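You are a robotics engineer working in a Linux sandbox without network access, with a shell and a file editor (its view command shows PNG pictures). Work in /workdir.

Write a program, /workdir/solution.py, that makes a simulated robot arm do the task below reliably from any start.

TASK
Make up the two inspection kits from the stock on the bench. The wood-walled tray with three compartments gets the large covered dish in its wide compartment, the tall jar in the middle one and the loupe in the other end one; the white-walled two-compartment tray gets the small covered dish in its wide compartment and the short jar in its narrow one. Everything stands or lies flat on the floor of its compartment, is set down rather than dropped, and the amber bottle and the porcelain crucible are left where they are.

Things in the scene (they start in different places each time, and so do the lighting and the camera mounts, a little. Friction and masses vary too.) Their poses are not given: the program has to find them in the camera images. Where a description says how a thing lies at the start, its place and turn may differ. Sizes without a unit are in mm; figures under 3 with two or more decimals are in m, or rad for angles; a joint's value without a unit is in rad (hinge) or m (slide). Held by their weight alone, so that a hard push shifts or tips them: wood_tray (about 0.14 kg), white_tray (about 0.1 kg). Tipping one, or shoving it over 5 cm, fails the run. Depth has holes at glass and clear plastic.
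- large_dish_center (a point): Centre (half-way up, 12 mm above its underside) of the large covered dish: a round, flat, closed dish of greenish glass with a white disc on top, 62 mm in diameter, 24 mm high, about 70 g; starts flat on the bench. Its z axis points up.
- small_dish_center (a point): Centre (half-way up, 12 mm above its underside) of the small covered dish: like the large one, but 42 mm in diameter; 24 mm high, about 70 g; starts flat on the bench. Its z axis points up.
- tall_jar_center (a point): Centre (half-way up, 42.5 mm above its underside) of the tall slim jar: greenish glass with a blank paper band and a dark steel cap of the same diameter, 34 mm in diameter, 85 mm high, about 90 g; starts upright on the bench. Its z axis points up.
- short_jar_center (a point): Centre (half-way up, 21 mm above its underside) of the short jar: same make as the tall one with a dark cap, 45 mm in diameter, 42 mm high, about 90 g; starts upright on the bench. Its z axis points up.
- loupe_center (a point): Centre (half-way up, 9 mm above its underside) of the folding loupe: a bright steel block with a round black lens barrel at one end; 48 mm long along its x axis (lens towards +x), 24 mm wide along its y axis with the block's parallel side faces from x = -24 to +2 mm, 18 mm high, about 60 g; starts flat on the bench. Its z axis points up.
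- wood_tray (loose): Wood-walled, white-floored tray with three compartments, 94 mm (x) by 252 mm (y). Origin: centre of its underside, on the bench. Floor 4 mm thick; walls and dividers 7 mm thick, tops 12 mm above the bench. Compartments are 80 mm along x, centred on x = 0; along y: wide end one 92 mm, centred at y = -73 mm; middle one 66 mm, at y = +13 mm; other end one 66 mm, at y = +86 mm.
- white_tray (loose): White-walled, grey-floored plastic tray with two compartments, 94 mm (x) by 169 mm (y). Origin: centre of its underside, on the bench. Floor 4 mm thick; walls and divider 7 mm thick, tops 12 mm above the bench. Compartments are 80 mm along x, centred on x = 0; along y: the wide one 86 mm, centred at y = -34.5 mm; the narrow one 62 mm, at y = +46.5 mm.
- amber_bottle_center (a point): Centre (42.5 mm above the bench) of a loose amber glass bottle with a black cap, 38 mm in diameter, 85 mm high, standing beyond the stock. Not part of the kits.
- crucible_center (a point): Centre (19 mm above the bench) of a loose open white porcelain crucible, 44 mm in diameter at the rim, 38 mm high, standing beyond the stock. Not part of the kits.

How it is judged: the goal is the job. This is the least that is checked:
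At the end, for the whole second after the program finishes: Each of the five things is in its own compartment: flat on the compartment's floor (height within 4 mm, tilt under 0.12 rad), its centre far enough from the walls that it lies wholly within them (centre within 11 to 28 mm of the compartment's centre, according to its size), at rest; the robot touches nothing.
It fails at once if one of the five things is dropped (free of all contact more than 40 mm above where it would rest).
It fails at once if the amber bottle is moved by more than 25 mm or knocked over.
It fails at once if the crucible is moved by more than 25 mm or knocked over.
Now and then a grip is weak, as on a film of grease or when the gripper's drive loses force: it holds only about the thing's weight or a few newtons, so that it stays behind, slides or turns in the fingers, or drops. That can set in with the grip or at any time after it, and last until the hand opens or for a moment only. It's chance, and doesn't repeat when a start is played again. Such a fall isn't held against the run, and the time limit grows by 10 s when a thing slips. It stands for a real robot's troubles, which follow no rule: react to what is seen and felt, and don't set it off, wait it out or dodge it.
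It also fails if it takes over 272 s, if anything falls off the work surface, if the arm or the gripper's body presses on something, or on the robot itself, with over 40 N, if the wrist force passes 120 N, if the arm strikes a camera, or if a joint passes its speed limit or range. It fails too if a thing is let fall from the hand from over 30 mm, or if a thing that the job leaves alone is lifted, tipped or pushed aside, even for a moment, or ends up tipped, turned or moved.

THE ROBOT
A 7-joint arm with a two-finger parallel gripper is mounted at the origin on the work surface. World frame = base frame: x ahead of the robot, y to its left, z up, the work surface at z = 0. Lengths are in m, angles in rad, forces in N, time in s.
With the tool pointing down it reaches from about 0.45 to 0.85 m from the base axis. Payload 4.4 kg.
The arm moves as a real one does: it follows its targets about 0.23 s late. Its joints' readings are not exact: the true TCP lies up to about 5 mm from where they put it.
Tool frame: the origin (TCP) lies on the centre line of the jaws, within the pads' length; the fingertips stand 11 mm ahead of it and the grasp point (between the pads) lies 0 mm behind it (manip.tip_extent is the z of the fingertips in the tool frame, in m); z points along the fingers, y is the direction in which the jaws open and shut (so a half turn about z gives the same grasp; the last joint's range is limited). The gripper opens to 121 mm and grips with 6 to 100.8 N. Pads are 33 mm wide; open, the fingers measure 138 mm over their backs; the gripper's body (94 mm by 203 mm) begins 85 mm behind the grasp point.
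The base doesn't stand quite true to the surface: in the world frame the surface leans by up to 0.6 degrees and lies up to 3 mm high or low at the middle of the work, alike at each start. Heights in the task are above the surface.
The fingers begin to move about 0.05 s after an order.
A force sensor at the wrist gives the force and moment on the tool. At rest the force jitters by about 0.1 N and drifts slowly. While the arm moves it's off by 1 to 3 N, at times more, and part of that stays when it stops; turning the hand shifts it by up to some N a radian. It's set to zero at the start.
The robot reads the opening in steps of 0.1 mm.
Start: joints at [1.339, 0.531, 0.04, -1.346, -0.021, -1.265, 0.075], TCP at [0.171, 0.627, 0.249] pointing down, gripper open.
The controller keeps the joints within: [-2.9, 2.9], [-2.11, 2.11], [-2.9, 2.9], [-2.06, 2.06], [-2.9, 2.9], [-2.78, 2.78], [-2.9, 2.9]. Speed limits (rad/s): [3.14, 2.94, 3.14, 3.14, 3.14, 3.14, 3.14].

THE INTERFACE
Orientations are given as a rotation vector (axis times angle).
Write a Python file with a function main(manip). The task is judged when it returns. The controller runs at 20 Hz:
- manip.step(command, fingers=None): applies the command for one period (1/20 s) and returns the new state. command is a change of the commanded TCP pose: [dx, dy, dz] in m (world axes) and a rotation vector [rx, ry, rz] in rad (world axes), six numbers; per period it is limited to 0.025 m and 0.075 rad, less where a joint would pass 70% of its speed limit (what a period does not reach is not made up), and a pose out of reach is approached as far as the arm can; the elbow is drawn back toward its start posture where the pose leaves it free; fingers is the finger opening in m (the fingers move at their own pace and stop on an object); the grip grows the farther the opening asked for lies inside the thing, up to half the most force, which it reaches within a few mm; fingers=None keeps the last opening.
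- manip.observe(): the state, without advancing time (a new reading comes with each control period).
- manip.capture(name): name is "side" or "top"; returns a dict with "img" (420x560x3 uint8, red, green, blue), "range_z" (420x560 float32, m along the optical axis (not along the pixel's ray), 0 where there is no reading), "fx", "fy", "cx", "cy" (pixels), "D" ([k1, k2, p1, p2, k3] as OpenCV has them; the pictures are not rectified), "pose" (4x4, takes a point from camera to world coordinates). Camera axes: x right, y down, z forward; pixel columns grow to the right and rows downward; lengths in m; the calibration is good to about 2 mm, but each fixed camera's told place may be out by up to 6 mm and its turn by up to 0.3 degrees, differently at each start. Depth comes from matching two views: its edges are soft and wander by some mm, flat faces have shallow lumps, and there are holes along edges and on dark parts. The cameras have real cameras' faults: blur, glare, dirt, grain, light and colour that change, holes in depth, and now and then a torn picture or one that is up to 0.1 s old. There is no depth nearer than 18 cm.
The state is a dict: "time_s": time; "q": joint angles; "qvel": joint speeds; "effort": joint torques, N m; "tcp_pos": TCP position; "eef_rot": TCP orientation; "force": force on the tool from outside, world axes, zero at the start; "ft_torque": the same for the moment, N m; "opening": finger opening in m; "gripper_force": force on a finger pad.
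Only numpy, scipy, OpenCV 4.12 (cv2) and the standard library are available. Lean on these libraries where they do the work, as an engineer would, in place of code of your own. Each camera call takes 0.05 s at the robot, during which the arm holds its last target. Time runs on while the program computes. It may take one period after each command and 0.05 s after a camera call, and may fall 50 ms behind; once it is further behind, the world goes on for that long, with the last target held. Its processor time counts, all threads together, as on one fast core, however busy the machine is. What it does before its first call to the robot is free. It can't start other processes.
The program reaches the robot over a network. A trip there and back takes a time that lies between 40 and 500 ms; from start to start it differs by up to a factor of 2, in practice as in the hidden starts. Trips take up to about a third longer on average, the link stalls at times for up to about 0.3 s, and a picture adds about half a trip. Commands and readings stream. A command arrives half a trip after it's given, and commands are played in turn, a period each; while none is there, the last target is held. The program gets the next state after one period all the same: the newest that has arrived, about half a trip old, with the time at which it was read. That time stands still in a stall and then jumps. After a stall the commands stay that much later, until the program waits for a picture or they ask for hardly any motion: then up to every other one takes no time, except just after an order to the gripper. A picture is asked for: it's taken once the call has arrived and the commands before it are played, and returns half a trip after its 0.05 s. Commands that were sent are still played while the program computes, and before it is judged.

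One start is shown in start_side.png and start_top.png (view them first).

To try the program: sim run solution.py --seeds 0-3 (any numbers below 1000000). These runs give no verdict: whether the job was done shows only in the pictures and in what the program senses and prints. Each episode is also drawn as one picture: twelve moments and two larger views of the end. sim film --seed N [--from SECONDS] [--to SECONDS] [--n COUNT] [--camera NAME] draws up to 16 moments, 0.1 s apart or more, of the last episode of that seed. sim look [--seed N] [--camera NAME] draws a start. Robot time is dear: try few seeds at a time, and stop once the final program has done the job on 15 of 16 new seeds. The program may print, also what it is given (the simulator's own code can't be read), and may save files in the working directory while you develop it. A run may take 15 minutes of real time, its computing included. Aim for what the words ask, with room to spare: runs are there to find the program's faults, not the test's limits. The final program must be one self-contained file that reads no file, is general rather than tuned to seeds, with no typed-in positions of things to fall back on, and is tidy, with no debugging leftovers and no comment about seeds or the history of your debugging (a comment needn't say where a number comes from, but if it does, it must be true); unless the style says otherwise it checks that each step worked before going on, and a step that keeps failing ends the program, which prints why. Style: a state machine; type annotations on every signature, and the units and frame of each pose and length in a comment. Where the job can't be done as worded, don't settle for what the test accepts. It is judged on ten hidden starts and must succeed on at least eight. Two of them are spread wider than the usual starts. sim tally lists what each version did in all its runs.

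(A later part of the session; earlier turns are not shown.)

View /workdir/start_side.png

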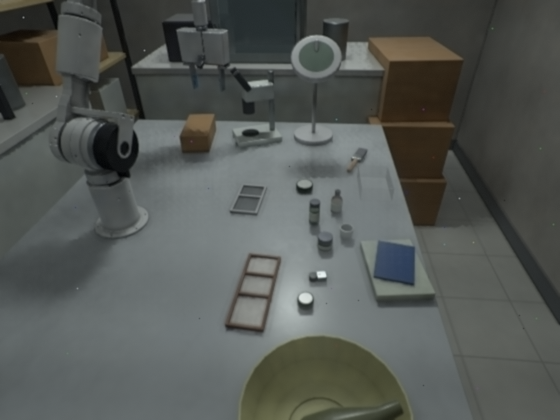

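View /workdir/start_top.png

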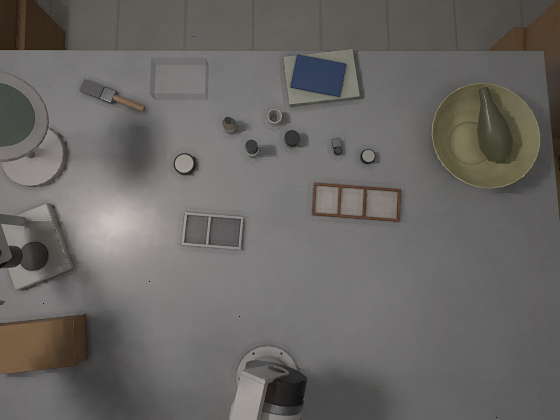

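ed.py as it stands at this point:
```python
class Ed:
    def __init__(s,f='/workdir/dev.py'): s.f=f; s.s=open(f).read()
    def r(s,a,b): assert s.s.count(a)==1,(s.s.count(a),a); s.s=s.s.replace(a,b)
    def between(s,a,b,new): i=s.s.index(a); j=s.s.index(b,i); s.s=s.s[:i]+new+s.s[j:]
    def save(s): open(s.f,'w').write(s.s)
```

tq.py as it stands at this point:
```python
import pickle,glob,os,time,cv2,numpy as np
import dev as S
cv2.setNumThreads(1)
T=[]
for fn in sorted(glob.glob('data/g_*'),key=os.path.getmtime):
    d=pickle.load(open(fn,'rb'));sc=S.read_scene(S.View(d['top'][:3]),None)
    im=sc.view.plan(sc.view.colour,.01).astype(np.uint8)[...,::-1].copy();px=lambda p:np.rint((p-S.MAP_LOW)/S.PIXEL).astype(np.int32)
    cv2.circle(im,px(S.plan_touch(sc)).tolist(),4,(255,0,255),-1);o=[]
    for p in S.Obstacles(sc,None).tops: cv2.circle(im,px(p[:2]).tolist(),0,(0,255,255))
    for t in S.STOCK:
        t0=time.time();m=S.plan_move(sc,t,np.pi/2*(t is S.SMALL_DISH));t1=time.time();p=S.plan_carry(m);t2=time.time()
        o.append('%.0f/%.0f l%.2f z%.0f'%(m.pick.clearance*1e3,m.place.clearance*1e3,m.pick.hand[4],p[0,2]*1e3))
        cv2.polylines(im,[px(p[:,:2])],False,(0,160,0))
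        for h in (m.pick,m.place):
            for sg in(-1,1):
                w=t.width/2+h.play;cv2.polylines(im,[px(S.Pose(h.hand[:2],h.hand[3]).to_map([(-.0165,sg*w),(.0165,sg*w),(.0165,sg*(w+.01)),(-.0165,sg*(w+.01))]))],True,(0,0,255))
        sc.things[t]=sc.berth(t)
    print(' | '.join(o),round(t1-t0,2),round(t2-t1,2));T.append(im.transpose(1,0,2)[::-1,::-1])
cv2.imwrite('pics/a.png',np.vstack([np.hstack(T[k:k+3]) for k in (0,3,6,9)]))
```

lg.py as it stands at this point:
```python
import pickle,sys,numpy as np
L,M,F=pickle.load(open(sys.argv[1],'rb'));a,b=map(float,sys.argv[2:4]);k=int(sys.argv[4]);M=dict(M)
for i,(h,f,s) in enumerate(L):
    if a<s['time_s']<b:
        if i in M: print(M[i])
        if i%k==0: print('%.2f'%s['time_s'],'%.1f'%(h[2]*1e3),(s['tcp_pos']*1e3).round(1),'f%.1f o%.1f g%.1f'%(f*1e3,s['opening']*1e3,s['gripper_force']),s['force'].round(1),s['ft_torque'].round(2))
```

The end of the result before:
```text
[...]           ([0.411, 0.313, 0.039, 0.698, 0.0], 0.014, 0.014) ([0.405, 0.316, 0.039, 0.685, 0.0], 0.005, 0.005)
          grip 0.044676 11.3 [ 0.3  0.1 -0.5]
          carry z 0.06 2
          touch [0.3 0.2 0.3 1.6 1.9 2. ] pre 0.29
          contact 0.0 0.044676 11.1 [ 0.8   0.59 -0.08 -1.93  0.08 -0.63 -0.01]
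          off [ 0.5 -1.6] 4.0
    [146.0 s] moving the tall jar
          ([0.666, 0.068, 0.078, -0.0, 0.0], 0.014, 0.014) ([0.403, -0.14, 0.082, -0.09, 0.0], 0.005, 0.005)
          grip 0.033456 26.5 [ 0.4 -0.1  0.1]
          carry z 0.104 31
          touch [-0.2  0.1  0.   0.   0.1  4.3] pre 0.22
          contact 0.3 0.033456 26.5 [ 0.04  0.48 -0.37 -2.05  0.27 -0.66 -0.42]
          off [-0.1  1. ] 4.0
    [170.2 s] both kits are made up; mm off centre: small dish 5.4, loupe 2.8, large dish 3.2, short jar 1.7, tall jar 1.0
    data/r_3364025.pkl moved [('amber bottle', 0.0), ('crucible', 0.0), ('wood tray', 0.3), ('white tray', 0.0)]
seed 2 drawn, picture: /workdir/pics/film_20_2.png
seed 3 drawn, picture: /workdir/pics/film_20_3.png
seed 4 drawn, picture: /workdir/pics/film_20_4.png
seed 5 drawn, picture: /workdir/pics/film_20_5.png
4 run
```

```bash
cd /workdir; python3 - <<'E'
from ed import Ed
e=Ed()
e.r("1 + 50 * np.exp(-gap / 0.007)","1 + 50 * np.exp(-gap / 0.008) + 500 * (gap < 0.011)")
e.r("FIRM_GRIP = 8.0 ","FIRM_GRIP = 15.0")
e.r('''        if not to_do:
''','''        to_do.sort(key=lambda thing: self.misplacement(thing) < NEARLY_HOME)    # touch-ups last
        if not to_do:
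''')
e.r("self.misplacement(self.move.thing) < 0.02","self.misplacement(self.move.thing) < NEARLY_HOME")
e.r("FIRM_GRIP =","NEARLY_HOME = 0.02        # m from a compartment's centre\nFIRM_GRIP =")
e.save()
E
python3 tq.py | grep -c 'z1[1-9]'
cat > inj.txt <<'E'

_step=Arm.step; _carry=Job.carry; CUR=[None]
def carry(self):
    CUR[0]=self
    try: return _carry(self)
    finally: CUR[0]=None
def step(self,hand):
    j=CUR[0]
    if j and j.move.thing.name in DROP and np.linalg.norm(hand[:2]-j.calibration.to_world(j.move.place.hand)[:2])<DROP[j.move.thing.name]:
        del DROP[j.move.thing.name]; self.fingers+=.003; print('   INJECT')
    _step(self,hand)
Arm.step=step; Job.carry=carry
E
(cat dev.py inj.txt; echo "DROP={'small dish':.015,'loupe':.02,'tall jar':.07}") > i1.py
(cat dev.py inj.txt; echo "DROP={'large dish':.012,'short jar':.02,'tall jar':.022}") > i2.py
sim run i1.py --seeds 6 > o1.txt; sim run i2.py --seeds 8 > o2.txt; cat o1.txt o2.txt | grep -v "update\|touch\|cal \["
```

```text
0
seed 6: ran (209.54 s, 14.03 s of it while the program computed)
  peaks (forces smoothed over 0.04 s; joint_speed as a share of its limit): {'wrist_N': 21.33, 'joint_speed': 0.33}
  printed:
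    [ 18.0 s] moving the small dish
          ([0.524, -0.354, 0.02, -1.571, 0.0], 0.014, 0.014) ([0.363, -0.286, 0.024, -0.065, 0.0], 0.005, 0.005)
    [ 19.6 s] APPROACH: the hand met something
          wood tr 0.85/-0.38 white t 0.90/-0.25 tall ja 1.00/0.67 amber b 1.00/0.72 large d 0.89/0.32 short j 1.00/0.60 small d 0.89/0.63 loupe 0.95/1.31 crucibl 0.89/0.69
    [ 24.7 s] moving the small dish
          ([0.524, -0.354, 0.02, -1.571, 0.0], 0.014, 0.014) ([0.363, -0.286, 0.024, -0.065, 0.0], 0.005, 0.005)
          grip 0.041412 25.0 [-0.1 -0.7  0.6]
          carry z 0.048 15
       INJECT
    [ 38.1 s] CARRY: the small dish slipped out of the fingers
          wood tr 0.85/-0.38 white t 0.90/-0.25 tall ja 1.00/0.61 amber b 1.00/0.76 large d 0.90/0.31 short j 1.00/0.55 small d 0.92/0.62 loupe 0.96/1.31 crucibl 0.89/0.67
    [ 45.2 s] moving the loupe
          ([0.565, 0.134, 0.016, 1.309, 0.0], 0.014, 0.014) ([0.401, 0.345, 0.02, -0.048, 0.0], 0.005, 0.005)
          grip 0.023868 16.5 [-0.   0.4 -0.5]
          carry z 0.042 19
       INJECT
    [ 58.0 s] CARRY: the loupe slipped out of the fingers
          wood tr 0.85/-0.28 white t 0.89/-0.25 tall ja 1.00/0.68 amber b 1.00/0.74 large d 0.90/0.33 short j 0.99/0.56 small d 0.92/0.65 loupe 0.93/0.00 crucibl 0.91/0.70
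    [ 63.9 s] moving the loupe
          ([0.422, 0.304, 0.029, 0.1, -0.08], 0.014, 0.014) ([0.401, 0.345, 0.021, -0.048, -0.08], 0.005, 0.005)
          grip 0.023766 40.6 [ 0.1 -0.1  0.4]
          carry z 0.042 4
          contact 0.2 0.023766 40.6 [ 1.    0.66 -0.25 -1.91  0.18 -0.54  0.7 ]
          wood tr 0.86/-0.37 white t 0.88/-0.24 tall ja 0.99/0.62 amber b 1.00/0.74 large d 0.88/0.34 short j 0.99/0.55 small d 0.91/0.69 loupe 0.97/0.00 crucibl 0.88/0.73
          off [ 2.3 -3.8] 4.0
    [ 84.8 s] moving the large dish
          ([0.655, 0.081, 0.021, 0.175, 0.0], 0.014, 0.014) ([0.398, 0.186, 0.025, 0.127, 0.0], 0.005, 0.005)
          grip 0.061812 3.3 [ 0.3 -0.1  0.4]
    [ 92.8 s] GRIP: no sound grip on the large dish
          wood tr 0.85/-0.37 white t 0.90/-0.25 tall ja 1.00/0.68 amber b 1.00/0.72 large d 0.91/0.33 short j 1.00/0.57 small d 0.92/0.61 loupe 0.98/0.00 crucibl 0.92/0.66
    [ 99.6 s] moving the large dish
          ([0.655, 0.081, 0.021, 0.175, 0.0], 0.014, 0.014) ([0.398, 0.186, 0.025, 0.127, 0.0], 0.005, 0.005)
          grip 0.061404 27.0 [ 0.4 -0.  -0.6]
          carry z 0.047 20
          contact 0.0 0.061404 27.0 [ 0.77  0.6  -0.33 -2.05  0.37 -0.54  0.05]
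          wood tr 0.86/-0.38 white t 0.90/-0.24 tall ja 1.00/0.70 amber b 1.00/0.72 large d 0.90/0.31 short j 0.99/0.59 small d 0.92/0.66 loupe 0.97/0.00 crucibl 0.91/0.67
          off [ 1.8 -1. ] 4.0
    [123.6 s] moving the short jar
          ([0.711, -0.067, 0.035, 0.349, 0.0], 0.014, 0.014) ([0.368, -0.205, 0.039, 0.284, 0.0], 0.005, 0.005)
          grip 0.044472 27.9 [ 0.4 -0.1  0.4]
          carry z 0.061 27
          contact -0.8 0.044472 27.8 [-0.02  0.63 -0.55 -2.05  0.57 -0.61 -1.24]
          wood tr 0.86/-0.37 white t 0.90/-0.25 tall ja 1.00/0.67 amber b 1.00/0.72 large d 0.90/0.34 short j 0.99/0.55 small d 0.91/0.68 loupe 0.97/0.00 crucibl 0.91/0.69
          off [-0.   1.9] 4.0
    [150.1 s] moving the tall jar
          ([0.55, 0.256, 0.078, 0.524, 0.0], 0.014, 0.014) ([0.402, 0.272, 0.082, 0.476, 0.0], 0.005, 0.005)
          grip 0.033456 26.5 [ 0.1 -0.6  0.4]
          carry z 0.103 16
       INJECT
    [160.8 s] CARRY: the tall jar slipped out of the fingers
          wood tr 0.86/-0.39 white t 0.89/-0.25 tall ja 1.00/0.68 amber b 0.99/0.73 large d 0.90/0.32 short j 1.00/0.52 small d 0.92/0.64 loupe 0.98/0.00 crucibl 0.92/0.55
    [165.7 s] moving the tall jar
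          ([0.486, 0.26, 0.078, 0.524, 0.0], 0.014, 0.014) ([0.403, 0.272, 0.082, 0.476, 0.0], 0.005, 0.005)
          grip 0.033456 26.5 [ 0.3 -0.  -0.7]
          carry z 0.103 8
          contact 3.3 0.033354 25.2 [ 0.76  0.48 -0.1  -1.96  0.07 -0.7   0.14]
          wood tr 0.87/-0.35 white t 0.90/-0.25 tall ja 1.00/0.70 amber b 1.00/0.72 large d 0.90/0.33 short j 1.00/0.54 small d 0.92/0.71 loupe 0.98/0.00 crucibl 0.91/0.74
          off [-1.6  1.7] 4.0
    [183.9 s] moving the small dish
          ([0.374, -0.293, 0.029, -0.698, 0.0], 0.014, 0.014) ([0.363, -0.286, 0.029, -0.761, 0.0], 0.005, 0.005)
          grip 0.04131 20.5 [-0.2 -0.6 -0.3]
          carry z 0.053 2
          contact 0.1 0.04131 20.5 [-0.29  0.63 -0.39 -1.99  0.41 -0.6  -0.2 ]
          wood tr 0.86/-0.33 white t 0.89/-0.23 tall ja 1.00/0.66 amber b 1.00/0.73 large d 0.90/0.34 short j 1.00/0.57 small d 0.90/0.60 loupe 0.97/0.00 crucibl 0.95/0.62
          off [0.7 0.8] 4.0
    [206.9 s] both kits are made up; mm off centre: small dish 1.1, loupe 4.1, large dish 2.1, short jar 1.7, tall jar 2.6
    data/r_3635790.pkl moved [('amber bottle', 2.0), ('crucible', 0.0), ('wood tray', 0.3), ('white tray', 0.3)]
seed 6 drawn, picture: /workdir/pics/film_21_6.png
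1 run
seed 8: stopped at 221.14 s: the program stopped with an error, or used up its computing time (221.14 s, 14.36 s of it while the program computed)
  peaks (forces smoothed over 0.04 s; joint_speed as a share of its limit): {'wrist_N': 25.97, 'joint_speed': 0.4}
  printed:
    Traceback (most recent call last):
      File "/workdir/i2.py", line 1050, in main
        pickle.dump((LOG, MARK, FRAMES), open(n, "wb"))  #D
        ~~~~~~~~~~~^^^^^^^^^^^^^^^^^^^^^^^^^^^^^^^^^^^^
    OSError: [Errno 27] File too large
    [ 20.3 s] moving the small dish
          ([0.575, -0.341, 0.02, -1.571, 0.0], 0.014, 0.014) ([0.354, -0.272, 0.024, -0.054, 0.0], 0.005, 0.005)
          grip 0.041412 25.3 [0.6 1.3 0.6]
          carry z 0.048 18
          contact -0.7 0.041412 25.3 [-0.37  0.59 -0.29 -2.05  0.31 -0.54 -0.82]
          wood tr 0.84/-0.30 white t 0.88/-0.22 tall ja 0.99/0.66 amber b 1.00/0.78 large d 0.84/0.30 short j 0.97/0.58 small d 0.93/0.46 loupe 0.96/-1.31 crucibl 0.85/0.58
          off [-10.1  -6.1] 4.0
    [ 48.4 s] moving the loupe
          ([0.6, 0.192, 0.016, -1.284, 0.0], 0.014, 0.014) ([0.39, 0.223, 0.02, 0.111, 0.0], 0.005, 0.005)
          grip 0.023664 39.0 [0.8 0.9 0. ]
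          carry z 0.042 19
          contact -0.1 0.023664 39.0 [ 0.78  0.59 -0.24 -2.05  0.27 -0.53  0.23]
          wood tr 0.85/-0.28 white t 0.87/-0.23 tall ja 0.99/0.70 amber b 1.00/0.70 large d 0.86/0.30 short j 0.99/0.60 small d 0.94/0.46 loupe 0.96/0.26 crucibl 0.86/0.60
          off [-1.3 -5. ] 4.0
    [ 74.1 s] moving the large dish
          ([0.639, 0.049, 0.021, 0.175, 0.0], 0.014, 0.014) ([0.413, 0.065, 0.025, 0.114, 0.0], 0.005, 0.005)
          grip 0.061404 26.7 [ 0.2  0.7 -0.4]
          carry z 0.047 26
       INJECT
    [ 88.2 s] CARRY: the large dish slipped out of the fingers
          wood tr 0.84/-0.27 white t 0.88/-0.22 tall ja 0.99/0.64 amber b 1.00/0.74 large d 0.86/0.31 short j 0.97/0.53 small d 0.93/0.50 loupe 0.96/0.26 crucibl 0.84/0.63
    [ 94.9 s] moving the short jar
          ([0.522, 0.05, 0.036, -0.0, 0.08], 0.014, 0.014) ([0.359, -0.191, 0.04, -0.054, 0.08], 0.005, 0.005)
          grip 0.044472 27.0 [-0.2  0.6  0.2]
          carry z 0.063 26
       INJECT
    [108.7 s] CARRY: the short jar slipped out of the fingers
          wood tr 0.88/-0.26 white t 0.88/-0.22 tall ja 1.00/0.68 amber b 1.00/0.72 large d 0.85/0.30 short j 0.71/0.63 small d 0.95/0.52 loupe 0.97/0.26 crucibl 0.86/0.64
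    [116.0 s] moving the tall jar
          ([0.623, -0.232, 0.078, -0.349, 0.0], 0.014, 0.014) ([0.403, 0.151, 0.082, -0.41, 0.0], 0.005, 0.005)
          grip 0.033864 2.8 [-0.2  0.9  0. ]
    [124.8 s] GRIP: no sound grip on the tall jar
          wood tr 0.87/-0.26 white t 0.89/-0.22 tall ja 0.98/0.69 amber b 1.00/0.72 large d 0.86/0.30 short j 0.70/0.55 small d 0.94/0.54 loupe 0.97/0.26 crucibl 0.86/0.57
    [132.8 s] moving the tall jar
          ([0.622, -0.233, 0.078, -0.349, 0.0], 0.014, 0.014) ([0.403, 0.151, 0.082, -0.41, 0.0], 0.005, 0.005)
          grip 0.033456 26.5 [0.2 0.6 0.1]
          carry z 0.105 40
       INJECT
    [148.8 s] CARRY: the tall jar slipped out of the fingers
          wood tr 0.85/-0.25 white t 0.88/-0.23 tall ja 0.66/0.57 amber b 1.00/0.72 large d 0.86/0.30 short j 0.71/0.71 small d 0.94/0.47 loupe 0.96/0.26 crucibl 0.83/0.63
    [155.6 s] moving the small dish
          ([0.344, -0.277, 0.029, -0.698, 0.0], 0.014, 0.014) ([0.354, -0.272, 0.029, -0.753, 0.0], 0.005, 0.005)
          grip 0.04131 19.9 [ 0.1  0.8 -0.2]
          carry z 0.053 3
          contact 0.0 0.04131 19.9 [-0.24  0.64 -0.46 -2.01  0.48 -0.6  -0.27]
          wood tr 0.86/-0.24 white t 0.88/-0.25 tall ja 0.64/0.54 amber b 1.00/0.74 large d 0.86/0.30 short j 0.71/0.70 small d 0.91/0.53 loupe 0.96/0.26 crucibl 0.76/0.59
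          off [0.4 0.5] 4.0
    [180.6 s] moving the large dish
          ([0.416, 0.075, 0.03, -0.524, 0.0], 0.014, 0.014) ([0.413, 0.065, 0.03, -0.585, 0.0], 0.005, 0.005)
          grip 0.061302 20.6 [-0.2  0.3 -0.4]
          carry z 0.052 2
          contact -0.1 0.061302 20.7 [ 0.66  0.67 -0.58 -2.04  0.63 -0.61  0.24]
          wood tr 0.86/-0.26 white t 0.87/-0.25 tall ja 0.71/0.57 amber b 1.00/0.72 large d 0.88/0.29 short j 0.73/0.70 small d 0.91/0.55 loupe 0.96/0.26 crucibl 0.77/0.62
          off [0.9 0.4] 4.0
    [204.3 s] CHOOSE: not seen upright, or no room to grip: short jar, tall jar
          wood tr 0.85/-0.26 white t 0.88/-0.25 tall ja 0.69/0.60 amber b 1.00/0.73 large d 0.88/0.29 short j 0.71/0.70 small d 0.91/0.47 loupe 0.97/0.26 crucibl 0.82/0.60
    [208.4 s] CHOOSE: not seen upright, or no room to grip: short jar, tall jar
          wood tr 0.85/-0.26 white t 0.87/-0.26 tall ja 0.69/0.58 amber b 1.00/0.79 large d 0.88/0.29 short j 0.71/0.70 small d 0.91/0.47 loupe 0.96/0.26 crucibl 0.83/0.63
    [212.2 s] CHOOSE: not seen upright, or no room to grip: short jar, tall jar
          wood tr 0.86/-0.26 white t 0.86/-0.26 tall ja 0.67/0.54 amber b 1.00/0.71 large d 0.88/0.30 short j 0.71/0.70 small d 0.91/0.53 loupe 0.95/0.26 crucibl 0.81/0.63
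    [216.6 s] CHOOSE: not seen upright, or no room to grip: short jar, tall jar
          wood tr 0.86/-0.26 white t 0.87/-0.25 tall ja 0.67/0.59 amber b 1.00/0.72 large d 0.88/0.30 short j 0.70/0.69 small d 0.91/0.54 loupe 0.96/0.26 crucibl 0.84/0.61
    [220.9 s] CHOOSE: not seen upright, or no room to grip: short jar, tall jar
    Giving up: CHOOSE (not seen upright, or no room to grip: short jar, tall jar) keeps failing
seed 8 drawn, picture: /workdir/pics/film_22_8.png
1 run
```

View /workdir/pics/film_22_8.png

```bash
cd /workdir; python3 lg.py data/r_3635790.pkl 17.5 20.5 2; ls -la data | tail -12; wc -l dev.py
```

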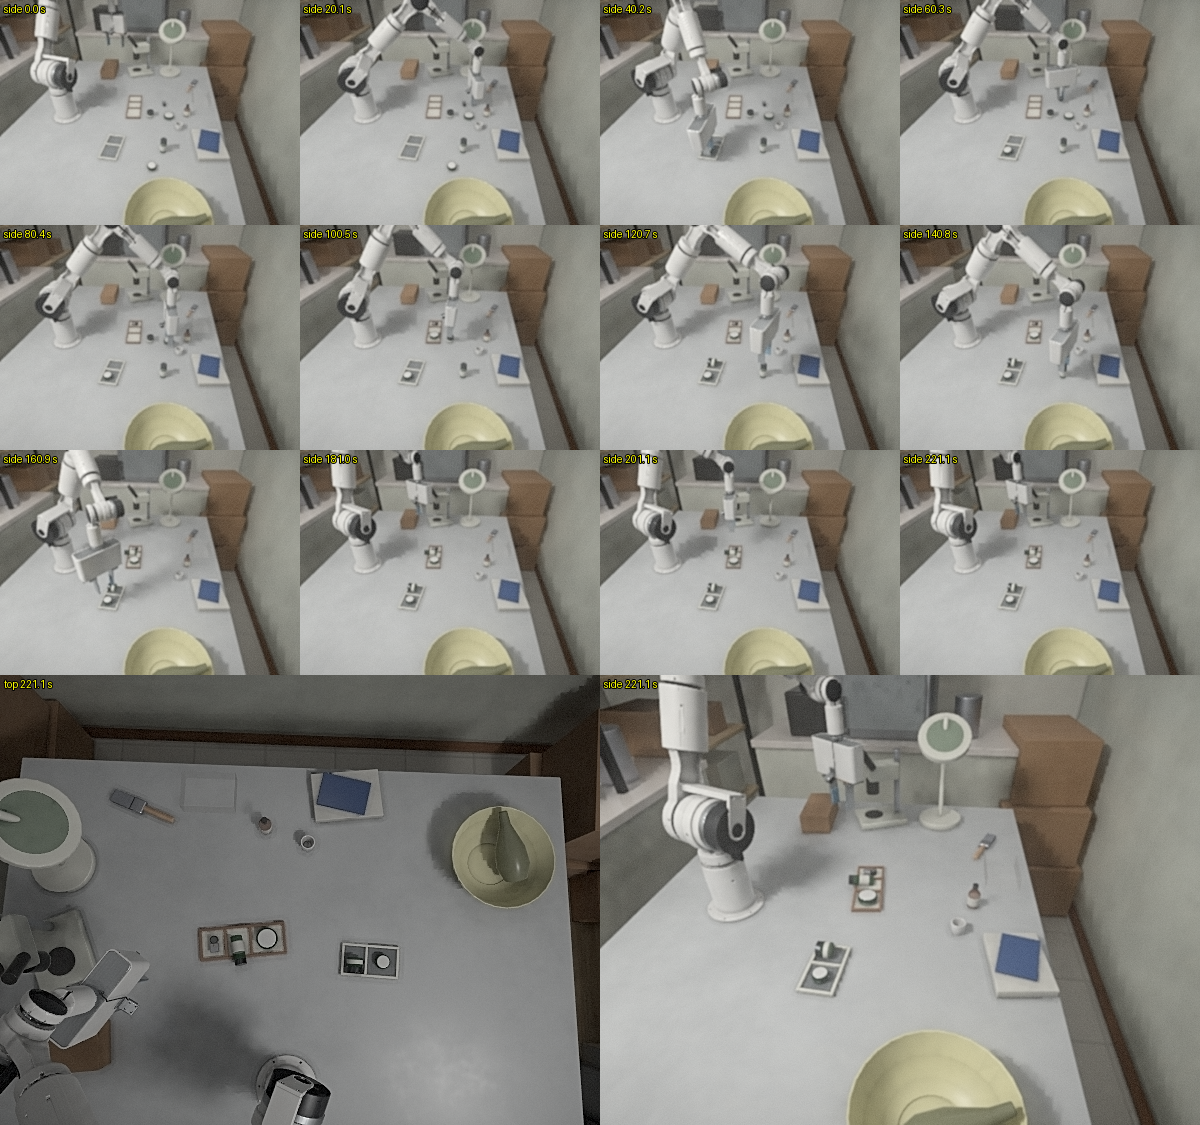

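```text
17.54 7.3 [501.7 153.9   9. ] f10.0 o10.0 g0.0 [ 0.2 -0.3  0.1] [-0.03 -0.03  0.02]
17.65 7.2 [501.7 153.9   8.9] f10.0 o10.0 g0.0 [-0.1 -0.2 -0. ] [-0.02 -0.03  0.01]
17.75 7.0 [501.7 153.9   8.7] f10.0 o10.0 g0.0 [ 0.4 -0.4 -0.1] [-0.03 -0.01  0.  ]
17.85 6.9 [501.7 153.9   8.5] f10.0 o10.0 g0.5 [-0.1 -0.2  1.1] [-0.04  0.03  0.02]
17.91 6.7 [501.8 153.9   8.5] f10.0 o10.0 g1.5 [-0.6  0.1  3. ] [-0.02  0.14 -0.  ]
17.97 7.9 [501.8 153.9   8.5] f10.0 o10.0 g2.0 [-0.7 -0.1  3.9] [-0.02  0.23  0.01]
APPROACH
18.23 8.5 [501.7 153.9   8.4] f10.0 o10.0 g6.3 [-2.5  0.5 12.8] [0.05 0.69 0.  ]
18.32 12.3 [501.7 153.9   8.4] f10.0 o10.0 g7.6 [-3.1  0.4 15.2] [ 0.08  0.84 -0.03]
18.42 14.0 [501.7 153.9   8.4] f10.0 o10.0 g8.7 [-3.5  0.3 17.2] [ 0.07  0.97 -0.01]
18.52 10.3 [501.8 153.9   8.4] f10.0 o10.0 g9.6 [-4.1  0.4 19. ] [ 0.12  1.06 -0.  ]
18.62 8.4 [501.8 153.9   8.4] f10.0 o10.0 g8.0 [-3.8  0.7 16. ] [ 0.14  1.07 -0.01]
18.73 8.4 [501.8 153.9   8.5] f10.0 o10.0 g0.4 [-0.7 -0.1  0.7] [ 0.    0.19 -0.  ]
18.82 8.4 [501.3 153.7   9.9] f10.0 o10.0 g0.0 [-0.1  0.1 -0.2] [-0.04 -0.    0.01]
18.93 8.4 [501.1 153.8  12.1] f10.0 o10.0 g0.0 [-0.3 -0.2  0.8] [-0.02  0.01  0.  ]
19.01 8.4 [501.3 153.9  12.3] f10.0 o10.0 g0.0 [-0.7  0.   0.7] [-0.04  0.02  0.  ]
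19.07 8.4 [501.8 153.9  11.7] f10.0 o10.0 g0.0 [-0.  -0.1  0.5] [-0.02 -0.01  0.01]
19.23 8.4 [502.4 153.9  10.2] f10.0 o10.0 g0.0 [ 0.1 -0.3 -0.2] [-0.03 -0.02  0.01]
19.32 8.4 [502.3 154.1   9.7] f10.0 o10.0 g0.0 [ 0.3 -0.2  0.2] [-0.02 -0.01  0.03]
19.43 8.4 [502.1 154.3   9.4] f10.0 o10.0 g0.0 [ 0.3 -0.3  0.3] [-0.03  0.    0.02]
19.51 8.4 [502.  154.4   9.3] f10.0 o10.0 g0.0 [ 0.1 -0.1  0.3] [-0.03 -0.01  0.01]
INSPECT
19.62 8.5 [501.9 154.4   9.2] f10.0 o10.0 g0.0 [ 0.4 -0.2  0.4] [-0.04 -0.01  0.01]
19.72 10.4 [501.9 154.4   9.2] f10.0 o10.0 g0.0 [ 0.4 -0.3  0.6] [-0.05 -0.02  0.01]
19.82 16.4 [501.8 154.4   9.1] f10.0 o10.0 g0.0 [ 0.3 -0.3  0.2] [-0.05 -0.01  0.01]
19.90 26.5 [501.8 154.4   9.1] f10.0 o10.0 g0.0 [ 0.2 -0.3  0.3] [-0.04 -0.01  0.02]
20.01 38.4 [501.8 154.3   9.1] f10.0 o10.0 g0.0 [ 0.2 -0.4  0.5] [-0.04 -0.02 -0.  ]
20.11 50.4 [501.8 154.2   9. ] f10.0 o10.0 g0.0 [0.2 0.  0.3] [-0.04 -0.02  0.01]
20.15 62.4 [501.9 154.2   9.1] f10.0 o10.0 g0.0 [0.2 0.2 0.3] [-0.03  0.    0.02]
20.15 74.4 [501.9 154.2   9.1] f10.0 o10.0 g0.0 [0.2 0.2 0.3] [-0.03  0.    0.02]
20.43 86.4 [501.1 154.   21.8] f10.0 o10.0 g0.0 [0.4 0.3 0.5] [-0.04 -0.01  0.  ]
-rw-r--r-- 1 agent agent 11527704 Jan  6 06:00 g_3633356.pkl
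-rw-r--r-- 1 agent agent 11527704 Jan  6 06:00 g_3635790.pkl
-rw-r--r-- 1 agent agent 36113231 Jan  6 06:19 r_3264865.pkl
-rw-r--r-- 1 agent agent 46331107 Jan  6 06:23 r_3275567.pkl
-rw-r--r-- 1 agent agent 41265197 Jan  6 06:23 r_3364025.pkl
-rw-r--r-- 1 agent agent 41155310 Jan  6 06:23 r_3379377.pkl
-rw-r--r-- 1 agent agent 41349932 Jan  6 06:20 r_3439050.pkl
-rw-r--r-- 1 agent agent 36049634 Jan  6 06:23 r_3509712.pkl
-rw-r--r-- 1 agent agent 67108864 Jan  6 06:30 r_3584219.pkl
-rw-r--r-- 1 agent agent 61301691 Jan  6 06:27 r_3635790.pkl
-rw-r--r-- 1 agent agent 23590198 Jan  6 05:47 t1.pkl
-rw-r--r-- 1 agent agent  6982288 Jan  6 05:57 t2.pkl
1052 dev.py
```

```bash
cd /workdir; rm data/r_3584219.pkl; python3 - <<'E'
from ed import Ed
e=Ed()
e.r('''contact[Z] - SAG))
''','''contact[Z] - SAG))
        self.wait(1.0)    # the descent already ordered plays out before the hand eases off
''')
e.r("        arm.wait(0.4)\n","")
e.r("(LOG, MARK, FRAMES), open","(LOG, MARK, FRAMES[:1] + FRAMES[2:][-8:]), open")
e.save()
E
(cat dev.py inj.txt; echo "DROP={'short jar':.02,'tall jar':.022}; STOCK=(SHORT_JAR,TALL_JAR); MAX_TRIES=1") > i2.py
sim run i2.py --seeds 8 | grep -v "update\|touch\|cal \["
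cat > ik.py <<'E'
import numpy as np, dev as S
from scipy.spatial.transform import Rotation as R
ax=np.array([[0,0,1],[0,1,0],[0,0,1],[0,-1,0],[0,0,1],[0,-1,0],[0,0,1.]])
L=np.array([[0,0,.1435],[0,.0413,.1435],[0,.0413,.2605],[0,-.0352,.2605],[0,-.0352,.2],[0,-.0252,.2],[0,-.0252,.1824],[0,0,.1824]])
q0=np.array([1.339,.531,.04,-1.346,-.021,-1.265,.075])
def fk(q):
    r=np.eye(3);p=L[0].copy();P=[];A=[]
    for i in range(7):
        P.append(p.copy());A.append(r@ax[i]);r=r@R.from_rotvec(ax[i]*q[i]).as_matrix();p=p+r@L[i+1]
    A=np.array(A);return p,R.from_matrix(r)*R.from_rotvec([0,0,np.pi]),np.r_[np.cross(A,p-np.array(P)).T,A.T]
def go(q,path):
    Q=[]
    for a,b in zip(path[:-1],path[1:]):
      for h in np.linspace(a,b,8):
        p,r,J=fk(q);e=np.r_[h[:3]-p,(S.orientation(h)*r.inv()).as_rotvec()];Ji=np.linalg.pinv(J)
        q=q+Ji@e+.05*(np.eye(7)-Ji@J)@(q0-q);Q.append(q)
    return np.array(Q)
q=go(q0,S.swing_path(np.array([.171,.627,.249,1.305,0]),S.LOOKOUT))[-1]
for r in (.56,.68):
  for az in (-.5,.2):
    for tw in (1.0,1.55):
        h=np.array([r*np.cos(az),r*np.sin(az),.025,az+tw,.785]);g=h*[1,1,2,1,-1]
        Q=go(q,np.vstack([S.swing_path(a,b) for a,b in zip(*(lambda w:(w[:-1],w[1:]))([S.LOOKOUT,S.at_height(h,.16),h,g,S.at_height(g,.16),S.LOOKOUT]))]))
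        print(r,az,tw,Q.min(0).round(2),Q.max(0).round(2))
E
python3 ik.py
```

```text
seed 8: ran (70.48 s, 5.35 s of it while the program computed)
  peaks (forces smoothed over 0.04 s; joint_speed as a share of its limit): {'wrist_N': 14.48, 'joint_speed': 0.32}
  printed:
    [ 21.4 s] moving the short jar
          ([0.522, 0.05, 0.036, 0.175, 0.08], 0.014, 0.014) ([0.359, -0.191, 0.04, -1.451, 0.08], 0.005, 0.005)
          grip 0.044472 27.1 [-0.1  0.5  0.2]
          carry z 0.063 26
       INJECT
    [ 35.0 s] CARRY: the short jar slipped out of the fingers
          wood tr 0.88/-0.27 white t 0.88/-0.23 tall ja 0.99/0.66 amber b 1.00/0.73 large d 0.86/0.29 short j 0.72/0.59 small d 0.88/0.47 loupe 0.91/-1.31 crucibl 0.85/0.59
    [ 42.6 s] moving the tall jar
          ([0.623, -0.232, 0.078, -0.349, 0.0], 0.014, 0.014) ([0.403, 0.151, 0.082, 1.161, 0.0], 0.005, 0.005)
          grip 0.033456 26.5 [ 0.2  1.  -0.1]
          carry z 0.105 31
       INJECT
    [ 58.1 s] CARRY: the tall jar slipped out of the fingers
          wood tr 0.86/-0.23 white t 0.88/-0.23 tall ja 0.68/0.57 amber b 1.00/0.72 large d 0.86/0.29 short j 0.72/0.69 small d 0.89/0.50 loupe 0.93/-1.31 crucibl 0.81/0.58
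    [ 63.6 s] CHOOSE: not seen upright, or no room to grip: short jar, tall jar
          wood tr 0.86/-0.24 white t 0.88/-0.22 tall ja 0.64/0.54 amber b 1.00/0.70 large d 0.86/0.29 short j 0.72/0.71 small d 0.84/0.49 loupe 0.95/-1.31 crucibl 0.82/0.61
    [ 67.8 s] CHOOSE: not seen upright, or no room to grip: short jar, tall jar
    Giving up: CHOOSE (not seen upright, or no room to grip: short jar, tall jar) keeps failing
    data/r_3584219.pkl moved [('amber bottle', 2.0), ('large dish', 0.0), ('small dish', 0.0), ('loupe', 0.0), ('crucible', 0.0), ('wood tray', 0.3), ('white tray', 0.0)]
seed 8 drawn, picture: /workdir/pics/film_23_8.png
1 run
0.56 -0.5 1.0 [-1.11  0.28 -0.39 -2.02 -0.29 -1.57 -2.51] [ 1.19  1.08  0.3  -1.27  1.3  -0.52  0.02]
0.56 -0.5 1.55 [-1.05  0.28 -0.36 -1.98 -0.52 -1.34 -2.36] [ 1.19  0.97  0.24 -1.51  0.81 -0.69  0.02]
0.56 0.2 1.0 [-1.2   0.2  -0.19 -2.27 -0.37 -1.6  -1.97] [ 1.19  1.05  1.45 -1.3   0.67 -0.31  0.02]
0.56 0.2 1.55 [-0.52  0.26 -0.2  -2.   -0.63 -1.35 -2.23] [ 1.19  0.93  0.51 -1.54  0.74 -0.68  0.02]
0.68 -0.5 1.0 [-1.12  0.32 -0.25 -1.91 -0.38 -1.83 -2.16] [ 1.19  1.26  0.39 -0.78  1.12 -0.62  0.02]
0.68 -0.5 1.55 [-1.01  0.32 -0.29 -1.9  -0.53 -1.45 -2.12] [ 1.19  1.09  0.34 -1.24  0.71 -0.71  0.02]
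0.68 0.2 1.0 [-0.71  0.31 -0.2  -1.93 -0.46 -1.84 -1.9 ] [ 1.19  1.23  0.86 -0.81  0.87 -0.48  0.02]
0.68 0.2 1.55 [-0.43  0.31 -0.18 -1.91 -0.63 -1.47 -2.  ] [ 1.19  1.05  0.55 -1.27  0.62 -0.7   0.02]
```

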